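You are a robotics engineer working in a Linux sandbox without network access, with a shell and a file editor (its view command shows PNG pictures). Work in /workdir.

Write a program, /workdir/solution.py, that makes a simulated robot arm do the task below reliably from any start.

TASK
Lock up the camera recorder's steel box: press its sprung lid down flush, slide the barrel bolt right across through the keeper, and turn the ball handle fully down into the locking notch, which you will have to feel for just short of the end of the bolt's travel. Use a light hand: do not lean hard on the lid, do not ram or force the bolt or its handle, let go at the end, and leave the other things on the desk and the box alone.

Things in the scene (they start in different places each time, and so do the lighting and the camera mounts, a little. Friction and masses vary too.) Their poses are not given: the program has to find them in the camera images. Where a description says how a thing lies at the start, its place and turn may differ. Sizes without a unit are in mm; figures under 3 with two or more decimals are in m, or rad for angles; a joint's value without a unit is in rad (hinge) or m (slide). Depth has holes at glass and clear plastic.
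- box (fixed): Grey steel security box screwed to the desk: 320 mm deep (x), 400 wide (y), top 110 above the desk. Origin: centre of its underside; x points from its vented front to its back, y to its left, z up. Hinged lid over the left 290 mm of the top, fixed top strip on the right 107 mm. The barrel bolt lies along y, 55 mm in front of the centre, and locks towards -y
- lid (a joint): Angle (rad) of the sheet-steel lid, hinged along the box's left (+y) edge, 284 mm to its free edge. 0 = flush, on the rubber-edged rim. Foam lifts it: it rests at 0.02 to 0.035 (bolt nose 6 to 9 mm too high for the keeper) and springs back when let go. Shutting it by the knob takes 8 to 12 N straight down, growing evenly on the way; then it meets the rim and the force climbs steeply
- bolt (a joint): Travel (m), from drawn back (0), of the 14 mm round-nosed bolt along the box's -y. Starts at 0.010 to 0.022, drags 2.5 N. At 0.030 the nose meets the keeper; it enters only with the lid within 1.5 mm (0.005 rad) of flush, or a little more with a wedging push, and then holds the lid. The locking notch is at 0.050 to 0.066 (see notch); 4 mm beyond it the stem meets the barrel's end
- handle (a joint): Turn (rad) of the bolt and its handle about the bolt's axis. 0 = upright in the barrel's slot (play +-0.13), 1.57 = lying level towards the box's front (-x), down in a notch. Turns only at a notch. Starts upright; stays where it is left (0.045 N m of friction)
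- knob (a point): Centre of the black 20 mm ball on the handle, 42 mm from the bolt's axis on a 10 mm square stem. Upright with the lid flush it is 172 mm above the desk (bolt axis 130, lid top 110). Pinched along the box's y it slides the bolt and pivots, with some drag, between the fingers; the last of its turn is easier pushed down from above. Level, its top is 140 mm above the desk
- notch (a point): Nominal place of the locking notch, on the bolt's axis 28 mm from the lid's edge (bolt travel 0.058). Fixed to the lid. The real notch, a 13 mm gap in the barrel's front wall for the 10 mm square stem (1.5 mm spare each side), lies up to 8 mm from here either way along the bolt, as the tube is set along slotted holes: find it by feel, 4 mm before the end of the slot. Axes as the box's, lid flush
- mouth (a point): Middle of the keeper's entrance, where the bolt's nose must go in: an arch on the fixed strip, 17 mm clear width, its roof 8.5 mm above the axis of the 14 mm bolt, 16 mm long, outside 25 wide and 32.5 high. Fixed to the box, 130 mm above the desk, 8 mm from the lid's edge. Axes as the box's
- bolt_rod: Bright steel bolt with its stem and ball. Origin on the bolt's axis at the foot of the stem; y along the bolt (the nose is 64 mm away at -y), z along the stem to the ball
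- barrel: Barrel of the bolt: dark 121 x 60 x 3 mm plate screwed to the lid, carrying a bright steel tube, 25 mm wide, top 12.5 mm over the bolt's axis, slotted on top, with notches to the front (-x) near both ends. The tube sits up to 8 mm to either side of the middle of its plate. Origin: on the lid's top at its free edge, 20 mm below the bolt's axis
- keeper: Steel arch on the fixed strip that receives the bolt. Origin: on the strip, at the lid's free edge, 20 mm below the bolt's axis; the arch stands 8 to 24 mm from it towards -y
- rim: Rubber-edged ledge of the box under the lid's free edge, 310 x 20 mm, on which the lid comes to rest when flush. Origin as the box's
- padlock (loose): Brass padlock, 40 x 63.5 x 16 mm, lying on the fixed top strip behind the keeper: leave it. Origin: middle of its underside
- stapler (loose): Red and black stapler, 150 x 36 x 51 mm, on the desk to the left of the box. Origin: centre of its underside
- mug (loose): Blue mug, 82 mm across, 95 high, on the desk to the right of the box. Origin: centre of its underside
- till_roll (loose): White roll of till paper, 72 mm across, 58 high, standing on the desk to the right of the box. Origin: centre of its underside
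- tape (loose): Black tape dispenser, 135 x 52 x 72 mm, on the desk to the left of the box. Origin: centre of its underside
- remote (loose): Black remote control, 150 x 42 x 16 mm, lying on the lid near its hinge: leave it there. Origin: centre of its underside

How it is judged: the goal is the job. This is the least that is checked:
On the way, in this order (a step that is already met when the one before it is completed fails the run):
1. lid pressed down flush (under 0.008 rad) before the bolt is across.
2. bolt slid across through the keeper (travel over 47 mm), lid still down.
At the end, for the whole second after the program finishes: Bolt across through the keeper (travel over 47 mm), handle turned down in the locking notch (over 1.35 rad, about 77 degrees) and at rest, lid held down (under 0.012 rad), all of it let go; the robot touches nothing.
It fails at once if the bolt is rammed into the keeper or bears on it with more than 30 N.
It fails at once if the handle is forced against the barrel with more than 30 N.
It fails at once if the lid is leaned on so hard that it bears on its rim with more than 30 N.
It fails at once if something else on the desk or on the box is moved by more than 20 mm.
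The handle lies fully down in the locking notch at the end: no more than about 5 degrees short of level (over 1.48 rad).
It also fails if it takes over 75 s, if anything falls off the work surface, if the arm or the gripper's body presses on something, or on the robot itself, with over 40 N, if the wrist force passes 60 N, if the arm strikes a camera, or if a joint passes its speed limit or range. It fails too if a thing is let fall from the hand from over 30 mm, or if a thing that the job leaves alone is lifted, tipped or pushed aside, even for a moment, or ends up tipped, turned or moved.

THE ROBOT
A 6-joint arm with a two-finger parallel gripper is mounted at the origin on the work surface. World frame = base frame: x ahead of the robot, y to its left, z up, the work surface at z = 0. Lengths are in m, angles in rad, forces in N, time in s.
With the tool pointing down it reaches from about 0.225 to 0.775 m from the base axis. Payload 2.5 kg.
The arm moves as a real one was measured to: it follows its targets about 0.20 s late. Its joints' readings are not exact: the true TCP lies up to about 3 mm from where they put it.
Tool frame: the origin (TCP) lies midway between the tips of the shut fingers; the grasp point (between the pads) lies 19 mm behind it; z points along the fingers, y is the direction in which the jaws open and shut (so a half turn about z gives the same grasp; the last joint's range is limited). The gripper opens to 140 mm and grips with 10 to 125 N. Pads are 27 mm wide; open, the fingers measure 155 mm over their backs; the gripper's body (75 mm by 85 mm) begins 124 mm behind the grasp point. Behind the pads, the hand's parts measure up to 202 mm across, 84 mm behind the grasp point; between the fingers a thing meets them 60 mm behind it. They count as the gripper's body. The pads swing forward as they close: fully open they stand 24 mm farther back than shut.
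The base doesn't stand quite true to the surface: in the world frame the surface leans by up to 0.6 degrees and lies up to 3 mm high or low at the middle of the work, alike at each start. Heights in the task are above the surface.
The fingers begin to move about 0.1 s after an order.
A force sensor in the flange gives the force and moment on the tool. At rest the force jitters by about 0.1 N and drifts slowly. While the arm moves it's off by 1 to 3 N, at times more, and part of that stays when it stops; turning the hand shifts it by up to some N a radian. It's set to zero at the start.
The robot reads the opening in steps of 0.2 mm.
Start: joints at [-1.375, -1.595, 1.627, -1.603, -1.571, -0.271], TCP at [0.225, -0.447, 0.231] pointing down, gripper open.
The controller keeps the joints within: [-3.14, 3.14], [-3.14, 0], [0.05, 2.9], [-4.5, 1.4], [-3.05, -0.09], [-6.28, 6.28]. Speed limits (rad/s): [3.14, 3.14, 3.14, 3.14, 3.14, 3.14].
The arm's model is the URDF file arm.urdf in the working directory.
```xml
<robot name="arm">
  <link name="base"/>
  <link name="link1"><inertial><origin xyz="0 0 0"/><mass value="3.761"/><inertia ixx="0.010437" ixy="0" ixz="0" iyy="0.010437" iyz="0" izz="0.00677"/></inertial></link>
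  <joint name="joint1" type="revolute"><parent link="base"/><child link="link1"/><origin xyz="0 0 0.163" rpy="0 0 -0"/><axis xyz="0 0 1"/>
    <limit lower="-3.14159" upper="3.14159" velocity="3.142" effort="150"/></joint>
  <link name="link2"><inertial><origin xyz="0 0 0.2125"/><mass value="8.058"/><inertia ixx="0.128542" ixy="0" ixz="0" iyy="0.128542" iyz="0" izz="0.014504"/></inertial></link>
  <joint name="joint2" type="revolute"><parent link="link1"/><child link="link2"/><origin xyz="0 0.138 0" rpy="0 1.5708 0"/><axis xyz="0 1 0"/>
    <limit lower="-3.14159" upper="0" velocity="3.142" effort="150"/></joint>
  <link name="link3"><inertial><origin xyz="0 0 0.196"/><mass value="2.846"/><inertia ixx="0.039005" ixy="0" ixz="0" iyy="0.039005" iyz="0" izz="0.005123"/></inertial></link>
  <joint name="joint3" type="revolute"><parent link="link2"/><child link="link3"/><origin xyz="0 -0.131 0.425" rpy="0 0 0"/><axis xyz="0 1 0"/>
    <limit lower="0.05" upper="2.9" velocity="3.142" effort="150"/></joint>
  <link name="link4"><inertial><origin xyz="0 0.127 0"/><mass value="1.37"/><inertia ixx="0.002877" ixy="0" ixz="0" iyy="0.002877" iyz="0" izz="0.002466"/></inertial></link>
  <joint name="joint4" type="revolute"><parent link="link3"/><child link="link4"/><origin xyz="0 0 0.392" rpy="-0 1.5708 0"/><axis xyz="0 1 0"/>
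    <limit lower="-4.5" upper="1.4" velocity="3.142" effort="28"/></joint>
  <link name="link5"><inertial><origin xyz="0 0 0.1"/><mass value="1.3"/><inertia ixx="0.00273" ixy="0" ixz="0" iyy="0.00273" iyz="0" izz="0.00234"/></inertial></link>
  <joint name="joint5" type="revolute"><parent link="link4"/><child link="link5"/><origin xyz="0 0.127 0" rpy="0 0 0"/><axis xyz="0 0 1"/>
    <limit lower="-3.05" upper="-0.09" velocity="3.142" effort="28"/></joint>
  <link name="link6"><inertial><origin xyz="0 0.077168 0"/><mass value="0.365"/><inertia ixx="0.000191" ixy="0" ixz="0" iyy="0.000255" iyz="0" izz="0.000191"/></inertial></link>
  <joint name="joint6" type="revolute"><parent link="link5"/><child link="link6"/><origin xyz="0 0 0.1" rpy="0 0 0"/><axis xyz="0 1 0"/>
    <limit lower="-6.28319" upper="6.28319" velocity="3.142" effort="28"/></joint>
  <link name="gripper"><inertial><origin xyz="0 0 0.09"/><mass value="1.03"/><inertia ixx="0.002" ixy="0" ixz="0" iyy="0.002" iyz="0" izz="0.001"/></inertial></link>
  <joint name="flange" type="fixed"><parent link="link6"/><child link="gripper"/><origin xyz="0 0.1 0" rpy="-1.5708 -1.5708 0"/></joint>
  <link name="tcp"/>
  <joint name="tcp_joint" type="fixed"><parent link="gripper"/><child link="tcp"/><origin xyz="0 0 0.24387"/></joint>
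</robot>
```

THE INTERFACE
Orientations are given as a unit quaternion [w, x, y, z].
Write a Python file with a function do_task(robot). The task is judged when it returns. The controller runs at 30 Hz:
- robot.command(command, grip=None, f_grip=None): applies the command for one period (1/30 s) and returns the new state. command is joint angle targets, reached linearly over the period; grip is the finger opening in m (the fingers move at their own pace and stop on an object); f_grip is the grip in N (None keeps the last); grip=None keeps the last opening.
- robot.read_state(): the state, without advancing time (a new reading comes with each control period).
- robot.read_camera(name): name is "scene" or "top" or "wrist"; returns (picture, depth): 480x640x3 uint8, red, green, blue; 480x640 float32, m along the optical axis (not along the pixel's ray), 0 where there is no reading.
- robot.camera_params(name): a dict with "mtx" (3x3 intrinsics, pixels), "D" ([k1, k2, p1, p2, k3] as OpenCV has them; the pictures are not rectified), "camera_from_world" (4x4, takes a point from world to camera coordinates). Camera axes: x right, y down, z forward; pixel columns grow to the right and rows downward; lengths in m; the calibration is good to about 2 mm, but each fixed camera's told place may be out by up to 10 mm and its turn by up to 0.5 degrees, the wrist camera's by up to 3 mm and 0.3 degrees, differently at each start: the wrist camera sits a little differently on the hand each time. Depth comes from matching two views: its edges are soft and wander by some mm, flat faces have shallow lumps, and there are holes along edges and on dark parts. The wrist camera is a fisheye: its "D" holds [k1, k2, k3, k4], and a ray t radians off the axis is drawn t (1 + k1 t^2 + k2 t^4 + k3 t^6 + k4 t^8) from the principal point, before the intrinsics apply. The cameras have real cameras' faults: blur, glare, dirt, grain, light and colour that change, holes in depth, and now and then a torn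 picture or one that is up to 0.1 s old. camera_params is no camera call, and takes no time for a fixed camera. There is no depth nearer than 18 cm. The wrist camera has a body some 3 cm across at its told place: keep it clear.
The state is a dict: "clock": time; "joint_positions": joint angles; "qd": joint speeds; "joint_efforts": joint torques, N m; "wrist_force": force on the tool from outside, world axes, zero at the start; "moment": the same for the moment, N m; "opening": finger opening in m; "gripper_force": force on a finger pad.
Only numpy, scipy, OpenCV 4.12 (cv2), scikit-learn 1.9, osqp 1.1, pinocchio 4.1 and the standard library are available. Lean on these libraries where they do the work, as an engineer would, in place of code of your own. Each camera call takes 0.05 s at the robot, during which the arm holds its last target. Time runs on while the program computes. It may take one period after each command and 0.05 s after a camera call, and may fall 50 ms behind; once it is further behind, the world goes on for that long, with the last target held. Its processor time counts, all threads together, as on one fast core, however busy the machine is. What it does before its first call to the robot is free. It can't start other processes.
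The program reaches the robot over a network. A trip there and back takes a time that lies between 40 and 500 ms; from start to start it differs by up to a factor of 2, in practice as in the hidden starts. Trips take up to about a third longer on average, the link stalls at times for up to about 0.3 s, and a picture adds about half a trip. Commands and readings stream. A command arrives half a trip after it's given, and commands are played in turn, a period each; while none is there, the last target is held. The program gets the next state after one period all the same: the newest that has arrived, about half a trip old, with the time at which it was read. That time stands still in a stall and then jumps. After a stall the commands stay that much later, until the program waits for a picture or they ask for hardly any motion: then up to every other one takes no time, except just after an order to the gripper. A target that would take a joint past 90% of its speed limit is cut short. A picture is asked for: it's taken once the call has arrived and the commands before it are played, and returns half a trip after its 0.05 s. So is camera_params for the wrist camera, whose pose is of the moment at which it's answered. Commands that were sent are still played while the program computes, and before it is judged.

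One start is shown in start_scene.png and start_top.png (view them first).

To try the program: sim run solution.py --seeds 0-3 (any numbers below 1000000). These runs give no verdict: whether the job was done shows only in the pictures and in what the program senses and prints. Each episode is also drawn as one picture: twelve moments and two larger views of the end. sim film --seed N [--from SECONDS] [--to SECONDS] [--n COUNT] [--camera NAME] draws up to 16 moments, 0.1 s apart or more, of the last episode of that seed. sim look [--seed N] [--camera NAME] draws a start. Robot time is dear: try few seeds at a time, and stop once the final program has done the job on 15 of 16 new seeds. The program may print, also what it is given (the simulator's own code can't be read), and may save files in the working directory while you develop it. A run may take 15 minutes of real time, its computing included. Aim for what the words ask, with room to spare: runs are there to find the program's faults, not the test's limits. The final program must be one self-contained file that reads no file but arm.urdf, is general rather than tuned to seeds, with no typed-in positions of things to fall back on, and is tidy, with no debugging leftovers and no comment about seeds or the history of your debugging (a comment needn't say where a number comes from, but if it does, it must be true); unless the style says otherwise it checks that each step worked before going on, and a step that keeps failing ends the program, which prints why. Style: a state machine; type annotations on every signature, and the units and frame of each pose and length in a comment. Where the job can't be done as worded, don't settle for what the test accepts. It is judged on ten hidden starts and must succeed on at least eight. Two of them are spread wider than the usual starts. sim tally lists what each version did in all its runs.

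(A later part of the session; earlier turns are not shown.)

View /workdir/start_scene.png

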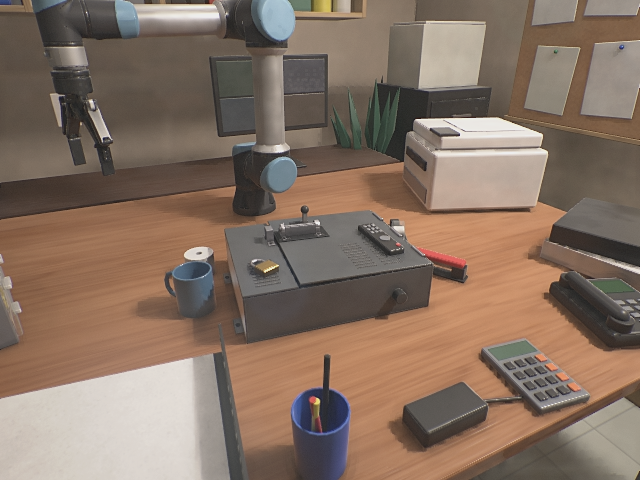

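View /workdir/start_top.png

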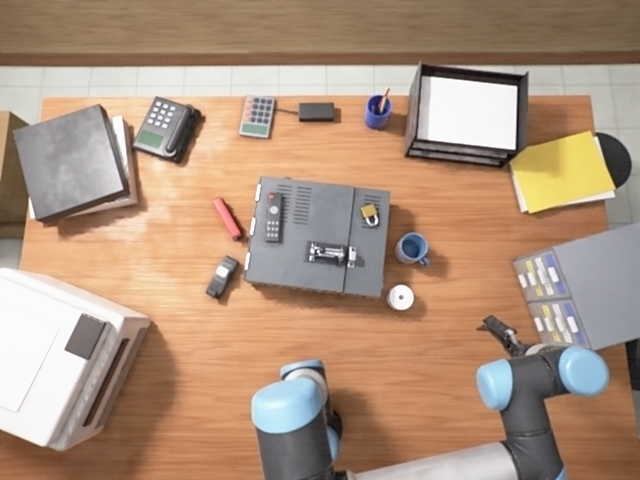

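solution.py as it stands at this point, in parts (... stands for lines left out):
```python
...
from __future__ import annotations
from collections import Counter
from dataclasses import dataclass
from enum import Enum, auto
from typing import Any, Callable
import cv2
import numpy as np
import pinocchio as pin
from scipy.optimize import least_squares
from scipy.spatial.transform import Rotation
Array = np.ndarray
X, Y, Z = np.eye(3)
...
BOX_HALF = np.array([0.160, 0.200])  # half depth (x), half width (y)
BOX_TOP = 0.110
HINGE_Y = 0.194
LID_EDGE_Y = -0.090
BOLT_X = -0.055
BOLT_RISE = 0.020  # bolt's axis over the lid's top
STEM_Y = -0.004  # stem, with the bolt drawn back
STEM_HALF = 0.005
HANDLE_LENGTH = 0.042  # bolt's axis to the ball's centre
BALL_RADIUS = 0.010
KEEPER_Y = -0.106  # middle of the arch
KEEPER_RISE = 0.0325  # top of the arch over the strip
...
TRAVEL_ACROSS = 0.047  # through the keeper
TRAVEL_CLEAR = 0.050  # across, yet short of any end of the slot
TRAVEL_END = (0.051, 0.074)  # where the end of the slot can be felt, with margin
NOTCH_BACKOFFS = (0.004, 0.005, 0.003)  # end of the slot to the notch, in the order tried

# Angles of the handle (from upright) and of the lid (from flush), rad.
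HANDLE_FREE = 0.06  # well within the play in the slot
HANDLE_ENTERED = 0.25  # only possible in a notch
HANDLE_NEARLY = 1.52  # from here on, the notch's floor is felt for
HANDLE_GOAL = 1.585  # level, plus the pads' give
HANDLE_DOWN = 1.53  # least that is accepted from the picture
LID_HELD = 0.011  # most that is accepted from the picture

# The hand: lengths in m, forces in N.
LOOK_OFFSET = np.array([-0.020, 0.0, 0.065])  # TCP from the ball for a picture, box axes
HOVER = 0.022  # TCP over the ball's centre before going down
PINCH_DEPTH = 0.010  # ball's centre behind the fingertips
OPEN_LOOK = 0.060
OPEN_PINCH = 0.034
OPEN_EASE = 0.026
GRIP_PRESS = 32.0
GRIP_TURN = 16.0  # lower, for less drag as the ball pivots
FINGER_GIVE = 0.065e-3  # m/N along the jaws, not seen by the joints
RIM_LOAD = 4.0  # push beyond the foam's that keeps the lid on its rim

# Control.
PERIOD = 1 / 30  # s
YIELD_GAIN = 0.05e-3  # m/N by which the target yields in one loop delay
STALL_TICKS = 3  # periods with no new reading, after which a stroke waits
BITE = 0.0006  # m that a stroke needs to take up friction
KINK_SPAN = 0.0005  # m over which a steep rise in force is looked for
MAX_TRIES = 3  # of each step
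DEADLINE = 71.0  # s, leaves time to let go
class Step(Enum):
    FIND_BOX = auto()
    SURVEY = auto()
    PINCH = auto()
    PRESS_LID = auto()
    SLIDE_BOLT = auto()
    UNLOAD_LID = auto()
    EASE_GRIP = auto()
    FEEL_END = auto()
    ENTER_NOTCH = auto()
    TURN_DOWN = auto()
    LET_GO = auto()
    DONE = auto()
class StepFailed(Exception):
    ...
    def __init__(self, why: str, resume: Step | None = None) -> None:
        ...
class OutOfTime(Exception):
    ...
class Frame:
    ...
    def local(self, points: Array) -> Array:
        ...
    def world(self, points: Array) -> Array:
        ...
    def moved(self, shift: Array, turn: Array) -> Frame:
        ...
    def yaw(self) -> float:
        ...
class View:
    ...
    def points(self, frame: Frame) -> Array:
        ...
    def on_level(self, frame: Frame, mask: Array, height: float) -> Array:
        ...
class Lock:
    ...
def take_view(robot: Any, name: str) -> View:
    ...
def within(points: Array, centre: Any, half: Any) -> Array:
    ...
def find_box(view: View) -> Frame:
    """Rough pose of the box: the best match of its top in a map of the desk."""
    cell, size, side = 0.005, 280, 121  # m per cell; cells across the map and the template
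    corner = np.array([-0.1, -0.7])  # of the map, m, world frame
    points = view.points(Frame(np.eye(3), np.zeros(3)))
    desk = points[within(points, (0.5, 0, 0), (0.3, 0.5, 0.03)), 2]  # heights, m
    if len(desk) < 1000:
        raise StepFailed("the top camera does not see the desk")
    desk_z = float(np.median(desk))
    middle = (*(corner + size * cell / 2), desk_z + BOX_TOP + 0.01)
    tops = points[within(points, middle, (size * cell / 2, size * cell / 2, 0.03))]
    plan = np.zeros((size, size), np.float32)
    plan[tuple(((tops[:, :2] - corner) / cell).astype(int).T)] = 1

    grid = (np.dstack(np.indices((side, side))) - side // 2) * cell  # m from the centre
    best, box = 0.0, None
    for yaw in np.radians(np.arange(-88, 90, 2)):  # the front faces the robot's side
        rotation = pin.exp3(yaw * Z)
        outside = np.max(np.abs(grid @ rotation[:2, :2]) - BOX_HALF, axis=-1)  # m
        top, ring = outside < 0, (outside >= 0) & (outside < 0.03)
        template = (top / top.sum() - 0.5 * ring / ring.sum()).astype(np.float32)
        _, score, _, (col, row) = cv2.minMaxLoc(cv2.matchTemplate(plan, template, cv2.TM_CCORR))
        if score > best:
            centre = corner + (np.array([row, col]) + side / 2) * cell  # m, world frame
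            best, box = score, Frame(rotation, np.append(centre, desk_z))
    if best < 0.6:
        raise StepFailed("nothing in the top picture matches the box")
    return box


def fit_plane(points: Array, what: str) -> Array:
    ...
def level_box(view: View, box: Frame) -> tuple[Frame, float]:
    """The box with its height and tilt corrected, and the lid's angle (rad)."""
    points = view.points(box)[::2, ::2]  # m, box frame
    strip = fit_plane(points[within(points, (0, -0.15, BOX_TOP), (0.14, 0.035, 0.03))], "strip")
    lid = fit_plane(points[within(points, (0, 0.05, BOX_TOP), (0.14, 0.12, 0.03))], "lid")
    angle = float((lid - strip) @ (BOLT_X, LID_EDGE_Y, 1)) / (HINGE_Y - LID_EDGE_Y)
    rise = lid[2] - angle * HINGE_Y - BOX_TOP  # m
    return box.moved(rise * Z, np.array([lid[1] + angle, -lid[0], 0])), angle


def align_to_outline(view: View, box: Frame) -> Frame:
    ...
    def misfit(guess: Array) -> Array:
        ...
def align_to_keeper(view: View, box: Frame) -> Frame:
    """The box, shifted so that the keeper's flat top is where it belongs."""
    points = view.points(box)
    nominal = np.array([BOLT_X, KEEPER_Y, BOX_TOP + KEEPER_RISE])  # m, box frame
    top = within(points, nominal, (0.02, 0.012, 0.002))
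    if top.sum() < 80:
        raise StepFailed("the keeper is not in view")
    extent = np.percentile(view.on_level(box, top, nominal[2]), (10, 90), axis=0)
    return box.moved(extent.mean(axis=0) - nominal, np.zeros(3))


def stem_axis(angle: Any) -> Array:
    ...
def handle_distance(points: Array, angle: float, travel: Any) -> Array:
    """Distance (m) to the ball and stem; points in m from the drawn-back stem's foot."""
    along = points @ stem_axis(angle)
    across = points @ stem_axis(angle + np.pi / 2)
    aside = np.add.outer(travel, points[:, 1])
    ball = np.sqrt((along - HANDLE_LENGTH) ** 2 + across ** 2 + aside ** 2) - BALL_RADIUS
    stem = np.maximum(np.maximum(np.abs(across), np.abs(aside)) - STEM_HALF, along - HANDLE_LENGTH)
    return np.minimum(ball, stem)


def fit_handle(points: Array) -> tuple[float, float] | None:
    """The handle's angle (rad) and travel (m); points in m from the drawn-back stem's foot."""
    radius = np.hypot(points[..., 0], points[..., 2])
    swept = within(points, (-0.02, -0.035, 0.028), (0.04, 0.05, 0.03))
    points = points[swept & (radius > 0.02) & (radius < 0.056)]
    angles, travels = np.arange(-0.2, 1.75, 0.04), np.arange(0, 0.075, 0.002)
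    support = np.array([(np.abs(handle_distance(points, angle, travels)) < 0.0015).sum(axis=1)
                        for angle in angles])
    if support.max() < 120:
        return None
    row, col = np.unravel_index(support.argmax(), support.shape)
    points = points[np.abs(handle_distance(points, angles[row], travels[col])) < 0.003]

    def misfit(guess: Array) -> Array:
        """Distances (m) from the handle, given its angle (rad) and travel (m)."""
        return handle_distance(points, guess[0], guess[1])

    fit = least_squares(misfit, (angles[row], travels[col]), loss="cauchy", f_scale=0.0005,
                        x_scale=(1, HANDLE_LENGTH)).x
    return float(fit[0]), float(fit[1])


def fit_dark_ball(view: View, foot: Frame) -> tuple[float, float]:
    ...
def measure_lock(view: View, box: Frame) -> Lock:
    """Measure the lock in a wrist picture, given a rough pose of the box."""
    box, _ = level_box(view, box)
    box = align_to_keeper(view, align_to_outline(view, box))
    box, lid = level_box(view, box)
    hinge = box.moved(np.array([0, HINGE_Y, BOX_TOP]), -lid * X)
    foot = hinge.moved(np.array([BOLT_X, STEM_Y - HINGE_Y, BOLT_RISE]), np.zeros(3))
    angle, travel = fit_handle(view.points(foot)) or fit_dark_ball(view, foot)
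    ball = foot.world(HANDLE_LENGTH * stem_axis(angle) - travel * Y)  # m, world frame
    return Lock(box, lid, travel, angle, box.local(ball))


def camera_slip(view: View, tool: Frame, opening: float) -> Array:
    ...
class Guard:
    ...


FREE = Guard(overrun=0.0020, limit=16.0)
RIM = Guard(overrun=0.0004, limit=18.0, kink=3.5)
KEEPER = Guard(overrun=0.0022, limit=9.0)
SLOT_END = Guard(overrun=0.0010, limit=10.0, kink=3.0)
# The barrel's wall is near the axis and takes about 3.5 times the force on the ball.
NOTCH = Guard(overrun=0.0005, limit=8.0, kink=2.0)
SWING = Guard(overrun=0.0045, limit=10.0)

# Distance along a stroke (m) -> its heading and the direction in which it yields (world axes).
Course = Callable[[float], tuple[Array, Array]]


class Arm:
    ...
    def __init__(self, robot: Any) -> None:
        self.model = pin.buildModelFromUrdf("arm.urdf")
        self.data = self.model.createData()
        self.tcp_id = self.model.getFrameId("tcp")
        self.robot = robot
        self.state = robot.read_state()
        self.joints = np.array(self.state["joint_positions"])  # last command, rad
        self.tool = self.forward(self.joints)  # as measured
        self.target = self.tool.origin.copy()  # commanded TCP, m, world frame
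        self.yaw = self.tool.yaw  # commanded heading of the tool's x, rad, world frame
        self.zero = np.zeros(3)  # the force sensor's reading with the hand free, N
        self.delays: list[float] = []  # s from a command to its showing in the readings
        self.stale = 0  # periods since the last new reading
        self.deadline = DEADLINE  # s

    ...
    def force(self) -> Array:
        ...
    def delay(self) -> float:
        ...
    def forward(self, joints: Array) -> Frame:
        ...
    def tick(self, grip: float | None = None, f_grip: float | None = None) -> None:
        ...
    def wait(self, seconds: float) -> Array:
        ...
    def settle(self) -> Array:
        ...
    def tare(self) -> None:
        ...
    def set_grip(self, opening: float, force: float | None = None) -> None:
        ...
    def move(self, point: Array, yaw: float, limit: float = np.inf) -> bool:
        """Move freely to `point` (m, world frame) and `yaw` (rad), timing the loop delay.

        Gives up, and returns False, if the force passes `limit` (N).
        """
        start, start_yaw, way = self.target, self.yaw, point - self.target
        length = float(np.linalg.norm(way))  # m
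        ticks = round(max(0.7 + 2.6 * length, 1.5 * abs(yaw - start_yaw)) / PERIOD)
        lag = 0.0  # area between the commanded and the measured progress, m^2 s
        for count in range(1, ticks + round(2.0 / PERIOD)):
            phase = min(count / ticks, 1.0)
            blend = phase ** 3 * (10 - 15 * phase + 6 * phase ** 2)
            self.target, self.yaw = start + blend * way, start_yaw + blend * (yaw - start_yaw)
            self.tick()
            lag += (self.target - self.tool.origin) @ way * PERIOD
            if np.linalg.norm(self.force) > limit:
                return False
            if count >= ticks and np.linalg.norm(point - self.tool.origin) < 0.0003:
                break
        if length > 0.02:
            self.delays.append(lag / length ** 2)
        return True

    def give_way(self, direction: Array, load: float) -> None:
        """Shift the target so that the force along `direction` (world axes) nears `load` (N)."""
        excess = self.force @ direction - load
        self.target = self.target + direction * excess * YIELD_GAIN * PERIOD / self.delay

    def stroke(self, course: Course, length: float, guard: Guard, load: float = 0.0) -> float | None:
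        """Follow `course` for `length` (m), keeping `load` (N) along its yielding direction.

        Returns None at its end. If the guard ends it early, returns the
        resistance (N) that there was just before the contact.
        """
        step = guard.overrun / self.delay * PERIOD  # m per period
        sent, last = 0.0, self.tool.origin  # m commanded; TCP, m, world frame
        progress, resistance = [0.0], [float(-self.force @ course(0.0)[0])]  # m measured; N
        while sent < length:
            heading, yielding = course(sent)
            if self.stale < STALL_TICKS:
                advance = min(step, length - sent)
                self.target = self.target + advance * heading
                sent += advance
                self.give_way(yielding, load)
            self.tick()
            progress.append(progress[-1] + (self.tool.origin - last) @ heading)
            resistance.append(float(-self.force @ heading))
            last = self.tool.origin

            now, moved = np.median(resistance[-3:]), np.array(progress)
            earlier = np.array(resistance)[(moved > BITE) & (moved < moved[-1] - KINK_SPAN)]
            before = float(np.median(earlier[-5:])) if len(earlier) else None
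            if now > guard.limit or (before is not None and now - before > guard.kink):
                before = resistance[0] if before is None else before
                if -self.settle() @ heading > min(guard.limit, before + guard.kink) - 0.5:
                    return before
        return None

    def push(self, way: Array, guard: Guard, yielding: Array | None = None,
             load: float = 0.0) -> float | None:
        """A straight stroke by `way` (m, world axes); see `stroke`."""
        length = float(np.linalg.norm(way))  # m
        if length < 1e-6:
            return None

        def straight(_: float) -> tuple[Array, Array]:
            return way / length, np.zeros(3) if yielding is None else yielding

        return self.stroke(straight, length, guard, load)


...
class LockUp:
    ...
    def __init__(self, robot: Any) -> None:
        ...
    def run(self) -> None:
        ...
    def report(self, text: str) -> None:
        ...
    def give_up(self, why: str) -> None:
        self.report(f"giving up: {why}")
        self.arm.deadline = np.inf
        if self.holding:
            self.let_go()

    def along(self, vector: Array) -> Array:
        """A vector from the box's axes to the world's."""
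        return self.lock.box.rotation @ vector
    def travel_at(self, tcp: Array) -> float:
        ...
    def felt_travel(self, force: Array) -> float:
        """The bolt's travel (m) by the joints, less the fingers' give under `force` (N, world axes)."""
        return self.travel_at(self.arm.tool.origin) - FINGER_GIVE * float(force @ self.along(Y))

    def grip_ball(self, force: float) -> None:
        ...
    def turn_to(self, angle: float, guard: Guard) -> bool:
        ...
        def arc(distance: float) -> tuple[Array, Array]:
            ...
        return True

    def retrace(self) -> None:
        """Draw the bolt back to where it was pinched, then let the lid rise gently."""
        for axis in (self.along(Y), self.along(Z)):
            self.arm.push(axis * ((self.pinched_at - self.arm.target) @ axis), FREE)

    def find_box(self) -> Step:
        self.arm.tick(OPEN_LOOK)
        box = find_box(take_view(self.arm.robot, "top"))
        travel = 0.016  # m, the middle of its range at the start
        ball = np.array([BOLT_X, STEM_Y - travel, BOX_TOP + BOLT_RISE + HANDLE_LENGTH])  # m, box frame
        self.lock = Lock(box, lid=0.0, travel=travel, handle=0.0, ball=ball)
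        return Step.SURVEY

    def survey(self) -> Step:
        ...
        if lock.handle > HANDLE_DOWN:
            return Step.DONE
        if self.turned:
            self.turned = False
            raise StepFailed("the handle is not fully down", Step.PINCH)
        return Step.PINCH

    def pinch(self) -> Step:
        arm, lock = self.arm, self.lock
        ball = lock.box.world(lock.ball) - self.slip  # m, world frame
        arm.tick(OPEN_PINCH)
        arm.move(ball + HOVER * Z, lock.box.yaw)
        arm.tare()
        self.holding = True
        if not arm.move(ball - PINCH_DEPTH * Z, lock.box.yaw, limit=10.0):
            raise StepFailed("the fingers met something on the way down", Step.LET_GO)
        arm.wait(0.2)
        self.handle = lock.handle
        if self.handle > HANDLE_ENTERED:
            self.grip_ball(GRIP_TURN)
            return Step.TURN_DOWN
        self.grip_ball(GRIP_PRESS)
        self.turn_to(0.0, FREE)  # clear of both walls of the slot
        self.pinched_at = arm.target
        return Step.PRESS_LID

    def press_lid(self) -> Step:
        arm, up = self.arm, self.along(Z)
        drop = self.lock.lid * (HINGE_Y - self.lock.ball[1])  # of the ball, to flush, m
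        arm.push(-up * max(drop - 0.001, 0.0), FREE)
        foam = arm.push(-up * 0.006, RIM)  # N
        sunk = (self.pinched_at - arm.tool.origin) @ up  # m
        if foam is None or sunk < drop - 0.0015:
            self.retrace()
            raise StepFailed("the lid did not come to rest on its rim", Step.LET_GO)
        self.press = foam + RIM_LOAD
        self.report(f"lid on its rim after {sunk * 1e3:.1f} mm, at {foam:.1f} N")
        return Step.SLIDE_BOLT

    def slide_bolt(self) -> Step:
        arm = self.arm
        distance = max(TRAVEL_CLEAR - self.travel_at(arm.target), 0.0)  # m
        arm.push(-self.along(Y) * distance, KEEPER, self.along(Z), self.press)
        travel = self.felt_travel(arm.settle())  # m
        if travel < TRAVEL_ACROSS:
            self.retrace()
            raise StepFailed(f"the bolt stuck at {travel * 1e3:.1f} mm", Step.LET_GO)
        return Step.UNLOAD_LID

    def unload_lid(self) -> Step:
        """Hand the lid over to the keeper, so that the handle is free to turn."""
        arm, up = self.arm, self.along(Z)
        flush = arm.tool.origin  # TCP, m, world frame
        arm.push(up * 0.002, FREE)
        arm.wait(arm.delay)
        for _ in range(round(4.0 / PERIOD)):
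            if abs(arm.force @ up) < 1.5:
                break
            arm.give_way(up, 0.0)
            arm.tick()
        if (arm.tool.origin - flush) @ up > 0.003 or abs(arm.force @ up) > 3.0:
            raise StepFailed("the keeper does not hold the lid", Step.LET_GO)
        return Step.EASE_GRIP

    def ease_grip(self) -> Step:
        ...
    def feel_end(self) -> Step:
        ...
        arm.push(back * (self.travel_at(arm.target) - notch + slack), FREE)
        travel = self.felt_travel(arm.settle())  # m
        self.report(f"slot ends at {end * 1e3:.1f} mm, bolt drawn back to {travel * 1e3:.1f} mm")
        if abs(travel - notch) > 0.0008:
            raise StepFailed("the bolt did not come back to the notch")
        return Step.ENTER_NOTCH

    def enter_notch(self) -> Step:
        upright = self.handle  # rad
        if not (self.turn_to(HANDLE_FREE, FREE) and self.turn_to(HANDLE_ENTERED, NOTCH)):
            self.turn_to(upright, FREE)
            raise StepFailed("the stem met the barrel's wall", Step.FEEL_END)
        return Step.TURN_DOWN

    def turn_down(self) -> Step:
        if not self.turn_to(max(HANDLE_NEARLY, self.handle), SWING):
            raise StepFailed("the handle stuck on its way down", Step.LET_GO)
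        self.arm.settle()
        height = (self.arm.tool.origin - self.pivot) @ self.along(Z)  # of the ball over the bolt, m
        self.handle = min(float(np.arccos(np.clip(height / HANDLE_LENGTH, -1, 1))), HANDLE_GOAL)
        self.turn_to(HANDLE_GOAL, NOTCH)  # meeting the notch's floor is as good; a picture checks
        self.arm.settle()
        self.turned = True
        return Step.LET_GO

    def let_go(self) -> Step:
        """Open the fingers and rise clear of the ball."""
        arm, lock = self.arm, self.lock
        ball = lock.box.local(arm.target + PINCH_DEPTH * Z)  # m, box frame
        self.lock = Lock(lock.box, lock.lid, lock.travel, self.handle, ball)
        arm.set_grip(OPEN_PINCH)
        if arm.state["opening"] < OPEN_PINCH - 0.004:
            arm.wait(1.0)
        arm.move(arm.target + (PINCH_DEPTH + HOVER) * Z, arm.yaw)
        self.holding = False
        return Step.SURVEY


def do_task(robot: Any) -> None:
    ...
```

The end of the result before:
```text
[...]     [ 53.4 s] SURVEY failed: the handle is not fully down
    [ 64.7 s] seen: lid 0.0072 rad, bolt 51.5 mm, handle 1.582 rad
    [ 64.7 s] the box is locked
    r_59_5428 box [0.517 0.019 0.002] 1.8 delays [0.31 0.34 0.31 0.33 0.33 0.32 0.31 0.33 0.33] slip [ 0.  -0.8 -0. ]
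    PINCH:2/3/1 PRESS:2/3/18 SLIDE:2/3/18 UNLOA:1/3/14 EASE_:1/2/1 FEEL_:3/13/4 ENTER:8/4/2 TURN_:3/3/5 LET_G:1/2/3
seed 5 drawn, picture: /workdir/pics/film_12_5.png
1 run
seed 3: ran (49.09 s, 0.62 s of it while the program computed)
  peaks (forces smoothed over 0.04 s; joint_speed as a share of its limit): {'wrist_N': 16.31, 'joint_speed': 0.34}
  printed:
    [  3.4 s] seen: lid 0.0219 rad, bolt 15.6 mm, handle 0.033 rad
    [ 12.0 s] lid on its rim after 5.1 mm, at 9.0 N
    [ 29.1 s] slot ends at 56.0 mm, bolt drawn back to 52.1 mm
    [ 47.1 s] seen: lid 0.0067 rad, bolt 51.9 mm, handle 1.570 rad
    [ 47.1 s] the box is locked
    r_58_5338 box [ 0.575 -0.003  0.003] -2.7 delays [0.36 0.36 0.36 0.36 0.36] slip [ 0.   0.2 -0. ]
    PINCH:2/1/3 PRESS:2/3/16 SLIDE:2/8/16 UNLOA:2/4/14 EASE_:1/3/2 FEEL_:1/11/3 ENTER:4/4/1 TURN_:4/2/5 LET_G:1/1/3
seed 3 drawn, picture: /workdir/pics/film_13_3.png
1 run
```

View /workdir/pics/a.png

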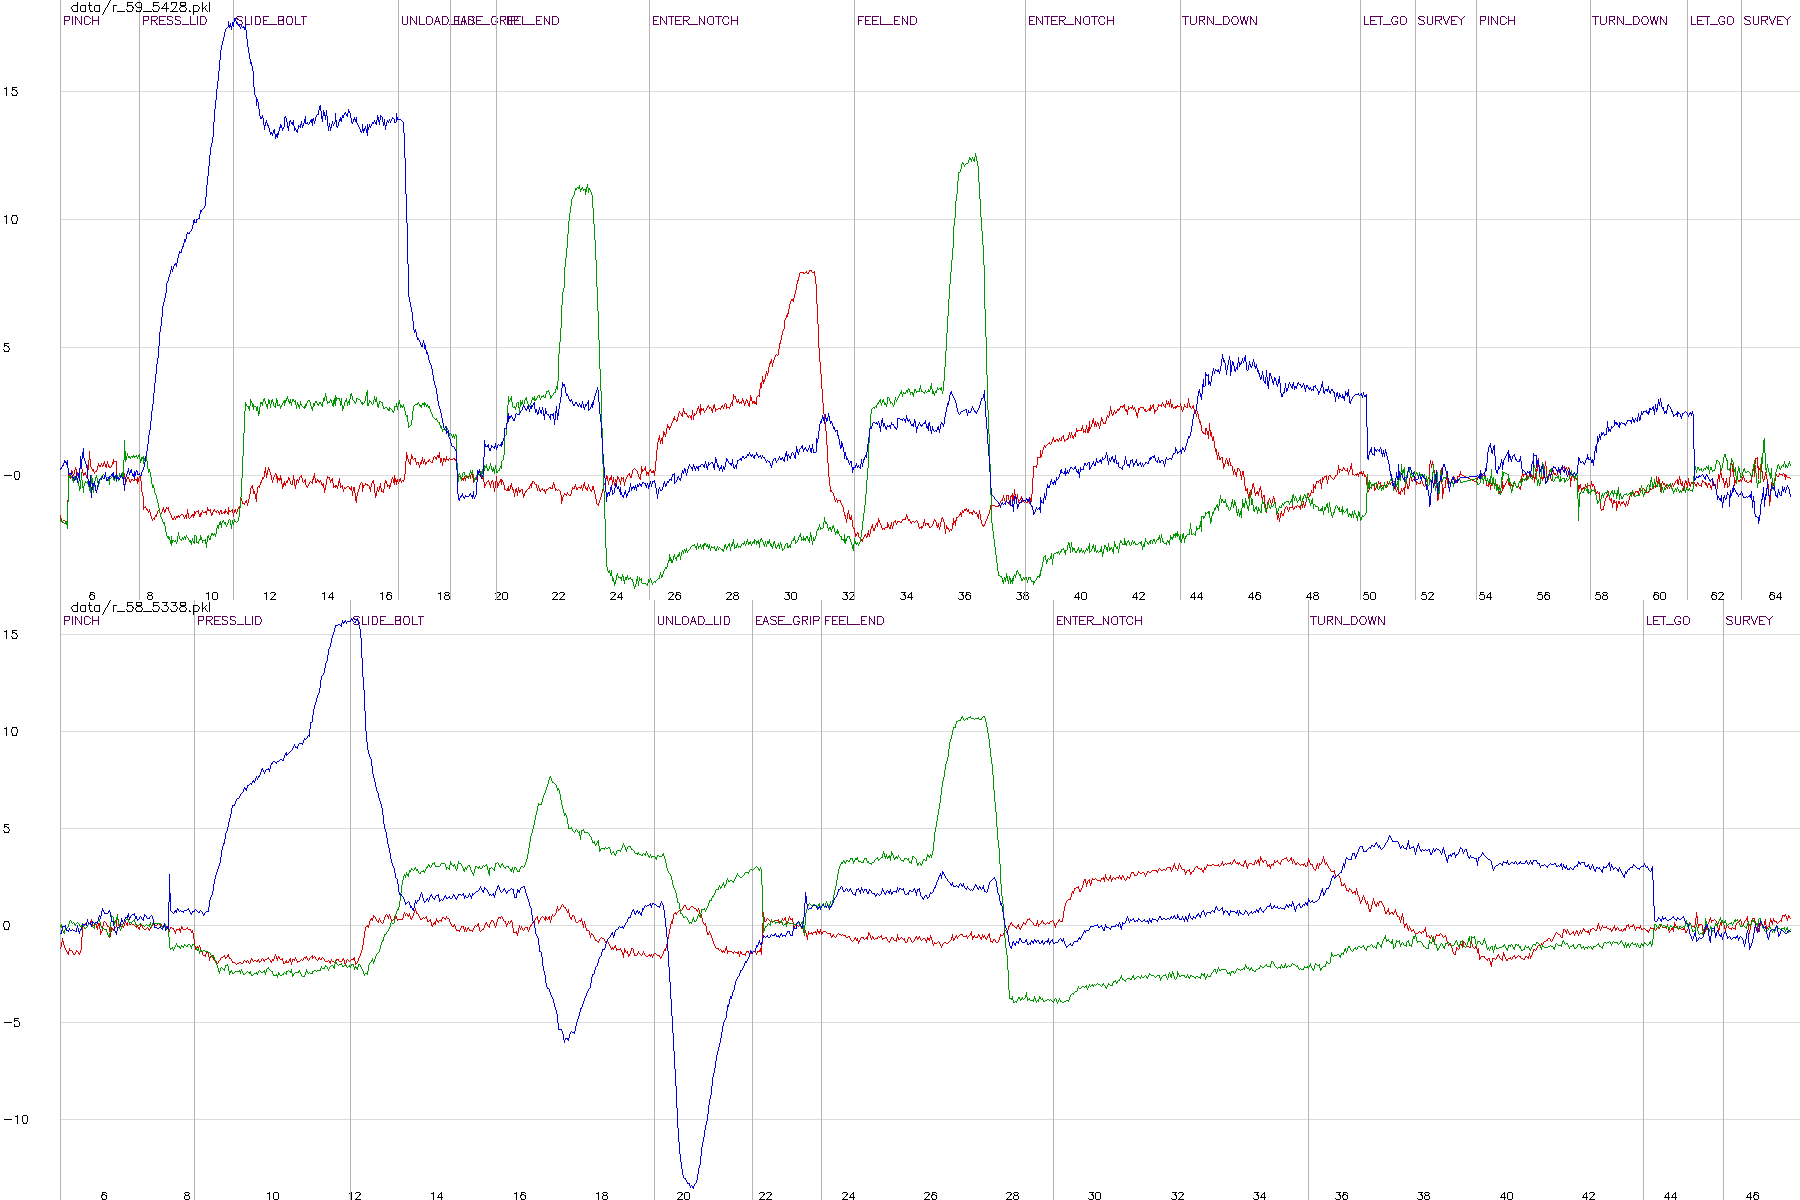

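```bash
cd /workdir; python3 - <<'E'
s=open('solution.py').read()
def rep(a,b):
    global s
    assert s.count(a)==1,a
    s=s.replace(a,b)
rep("HANDLE_ENTERED = 0.25","HANDLE_ENTERED = 0.30")
rep("NOTCH = Guard(overrun=0.0005, limit=8.0, kink=2.0)","NOTCH = Guard(overrun=0.0005, limit=6.0, kink=2.0)")
rep("arm.push(up * 0.002, FREE)","arm.push(up * min(max(arm.force @ up, 0.0) * UNLOAD_LIFT, 0.002), FREE)")
rep("RIM_LOAD = 4.0  # push beyond the foam's that keeps the lid on its rim\n","RIM_LOAD = 4.0  # push beyond the foam's that keeps the lid on its rim\nUNLOAD_LIFT = 0.15e-3  # m/N of that whole push, lifted at once; the rest goes by feel\n")
rep("""        ball = np.array([BOLT_X, STEM_Y - travel, BOX_TOP + BOLT_RISE + HANDLE_LENGTH])  # m, box frame
""","""        height = BOX_TOP + BOLT_RISE + HANDLE_LENGTH  # m, box frame
        ball = np.array([BOLT_X, STEM_Y - travel, height])  # m, box frame; only aims the camera
""")
rep('''"""The bolt's travel (m) by the joints, less the fingers' give under `force` (N, world axes)."""''','''"""The bolt's travel (m), allowing for the fingers' give under `force` (N, world axes)."""''')
rep("""    def stroke(self, course: Course, length: float, guard: Guard, load: float = 0.0) -> float | None:""","""    def stroke(self, course: Course, length: float, guard: Guard,
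               load: float = 0.0) -> float | None:""")
rep("""    points = view.points(Frame(np.eye(3), np.zeros(3)))
""","""    points = view.points(Frame(np.eye(3), np.zeros(3)))  # m, world frame
""")
rep("""    desk_z = float(np.median(desk))
    middle = (*(corner + size * cell / 2), desk_z + BOX_TOP + 0.01)
""","""    desk_z = float(np.median(desk))  # m, world frame
    middle = (*(corner + size * cell / 2), desk_z + BOX_TOP + 0.01)  # of the search, m, world frame
""")
rep("""    points = view.points(box)
    nominal""","""    points = view.points(box)  # m, box frame
    nominal""")
rep("""(10, 90), axis=0)
""","""(10, 90), axis=0)  # m, box frame
""")
rep("""    along = points @ stem_axis(angle)
    across = points @ stem_axis(angle + np.pi / 2)
    aside = np.add.outer(travel, points[:, 1])
""","""    along = points @ stem_axis(angle)  # m up the stem
    across = points @ stem_axis(angle + np.pi / 2)  # m ahead of it in its turn
    aside = np.add.outer(travel, points[:, 1])  # m beside it, along the bolt
""")
rep("""    radius = np.hypot(points[..., 0], points[..., 2])
""","""    radius = np.hypot(points[..., 0], points[..., 2])  # m from the bolt's axis
""")
rep("np.arange(0, 0.075, 0.002)\n","np.arange(0, 0.075, 0.002)  # rad, m\n")
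rep("""    hinge = box.moved(""","""    # The lid's hinge and the foot of the drawn-back stem: poses in the world frame, lid's axes.
    hinge = box.moved(""")
rep("""        length = float(np.linalg.norm(way))  # m
        ticks""","""        length = float(np.linalg.norm(way))  # m; `start` and `way` are in m, world frame
        ticks""")
rep("self.tool = self.forward(self.joints)  # as measured","self.tool = self.forward(self.joints)  # as measured, world frame")
rep("""        arm.set_grip(OPEN_PINCH)
        if arm.state["opening"] < OPEN_PINCH - 0.004:
            arm.wait(1.0)
""","""        arm.set_grip(OPEN_PINCH)
        if arm.state["opening"] < OPEN_EASE:
            raise StepFailed("the fingers did not open")
""")
rep("""        if self.holding:
            self.let_go()
""","""        if self.holding:
            try:
                self.let_go()
            except StepFailed as failure:
                self.report(f"could not let go: {failure}")
""")
rep("""    def pinch(self) -> Step:
""","""    def pinch(self) -> Step:
        \"\"\"Go down around the ball and pinch it along the bolt.\"\"\"
""")
rep("""    def press_lid(self) -> Step:
""","""    def press_lid(self) -> Step:
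        \"\"\"Push down through the foam until the rim is felt.\"\"\"
""")
rep("""    def slide_bolt(self) -> Step:
""","""    def slide_bolt(self) -> Step:
        \"\"\"Slide the bolt through the keeper while keeping the lid on its rim.\"\"\"
""")
rep("""    def enter_notch(self) -> Step:
""","""    def enter_notch(self) -> Step:
        \"\"\"Tip the handle slowly past the edge of the slot.\"\"\"
""")
rep("""    def turn_down(self) -> Step:
""","""    def turn_down(self) -> Step:
        \"\"\"Swing the handle down, and finish from the height that the ball has really reached.\"\"\"
""")
rep("""    def find_box(self) -> Step:
""","""    def find_box(self) -> Step:
        \"\"\"Find the box roughly with the top camera.\"\"\"
""")
open('solution.py','w').write(s)
E
awk 'length>102' solution.py; sim run solution.py --seeds 100-105
```

```text
seed 100: ran (53.43 s, 0.74 s of it while the program computed)
  peaks (forces smoothed over 0.04 s; joint_speed as a share of its limit): {'wrist_N': 17.39, 'joint_speed': 0.36}
  printed:
    [  3.6 s] seen: lid 0.0243 rad, bolt 17.7 mm, handle 0.081 rad
    [ 12.7 s] lid on its rim after 5.8 mm, at 10.2 N
    [ 32.8 s] slot ends at 70.2 mm, bolt drawn back to 66.2 mm
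    [ 51.5 s] seen: lid 0.0064 rad, bolt 66.2 mm, handle 1.583 rad
    [ 51.5 s] the box is locked
seed 101: ran (45.95 s, 0.78 s of it while the program computed)
  peaks (forces smoothed over 0.04 s; joint_speed as a share of its limit): {'wrist_N': 16.01, 'joint_speed': 0.32}
  printed:
    [  3.3 s] seen: lid 0.0200 rad, bolt 22.5 mm, handle 0.116 rad
    [ 11.8 s] lid on its rim after 4.6 mm, at 7.6 N
    [ 26.4 s] slot ends at 59.4 mm, bolt drawn back to 55.6 mm
    [ 44.0 s] seen: lid 0.0066 rad, bolt 55.4 mm, handle 1.575 rad
    [ 44.0 s] the box is locked
seed 102: ran (54.25 s, 0.55 s of it while the program computed)
  peaks (forces smoothed over 0.04 s; joint_speed as a share of its limit): {'wrist_N': 15.28, 'joint_speed': 0.33}
  printed:
    [  3.4 s] seen: lid 0.0199 rad, bolt 16.0 mm, handle 0.087 rad
    [ 12.3 s] lid on its rim after 4.3 mm, at 7.5 N
    [ 32.2 s] slot ends at 64.3 mm, bolt drawn back to 60.4 mm
    [ 52.3 s] seen: lid 0.0067 rad, bolt 61.0 mm, handle 1.581 rad
    [ 52.3 s] the box is locked
seed 103: ran (57.14 s, 0.6 s of it while the program computed)
  peaks (forces smoothed over 0.04 s; joint_speed as a share of its limit): {'wrist_N': 17.59, 'joint_speed': 0.3}
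  printed:
    [  3.2 s] seen: lid 0.0259 rad, bolt 11.9 mm, handle -0.015 rad
    [ 12.4 s] lid on its rim after 5.6 mm, at 10.5 N
    [ 34.7 s] slot ends at 67.6 mm, bolt drawn back to 63.6 mm
    [ 55.1 s] seen: lid 0.0069 rad, bolt 64.0 mm, handle 1.572 rad
    [ 55.1 s] the box is locked
seed 104: ran (51.43 s, 0.81 s of it while the program computed)
  peaks (forces smoothed over 0.04 s; joint_speed as a share of its limit): {'wrist_N': 17.28, 'joint_speed': 0.36}
  printed:
    [  3.4 s] seen: lid 0.0249 rad, bolt 19.7 mm, handle 0.088 rad
    [ 12.4 s] lid on its rim after 5.7 mm, at 9.6 N
    [ 29.4 s] slot ends at 60.5 mm, bolt drawn back to 56.5 mm
    [ 49.1 s] seen: lid 0.0069 rad, bolt 56.3 mm, handle 1.575 rad
    [ 49.1 s] the box is locked
seed 105: ran (47.58 s, 0.58 s of it while the program computed)
  peaks (forces smoothed over 0.04 s; joint_speed as a share of its limit): {'wrist_N': 16.37, 'joint_speed': 0.39}
  printed:
    [  3.6 s] seen: lid 0.0226 rad, bolt 12.8 mm, handle 0.103 rad
    [ 12.2 s] lid on its rim after 5.1 mm, at 9.3 N
    [ 28.3 s] slot ends at 60.2 mm, bolt drawn back to 56.3 mm
    [ 45.8 s] seen: lid 0.0068 rad, bolt 56.3 mm, handle 1.572 rad
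    [ 45.8 s] the box is locked
seed 100 drawn, picture: /workdir/pics/film_19_100.png
seed 101 drawn, picture: /workdir/pics/film_19_101.png
seed 102 drawn, picture: /workdir/pics/film_19_102.png
seed 103 drawn, picture: /workdir/pics/film_19_103.png
seed 104 drawn, picture: /workdir/pics/film_19_104.png
seed 105 drawn, picture: /workdir/pics/film_19_105.png
6 run
```

View /workdir/pics/film_19_103.png

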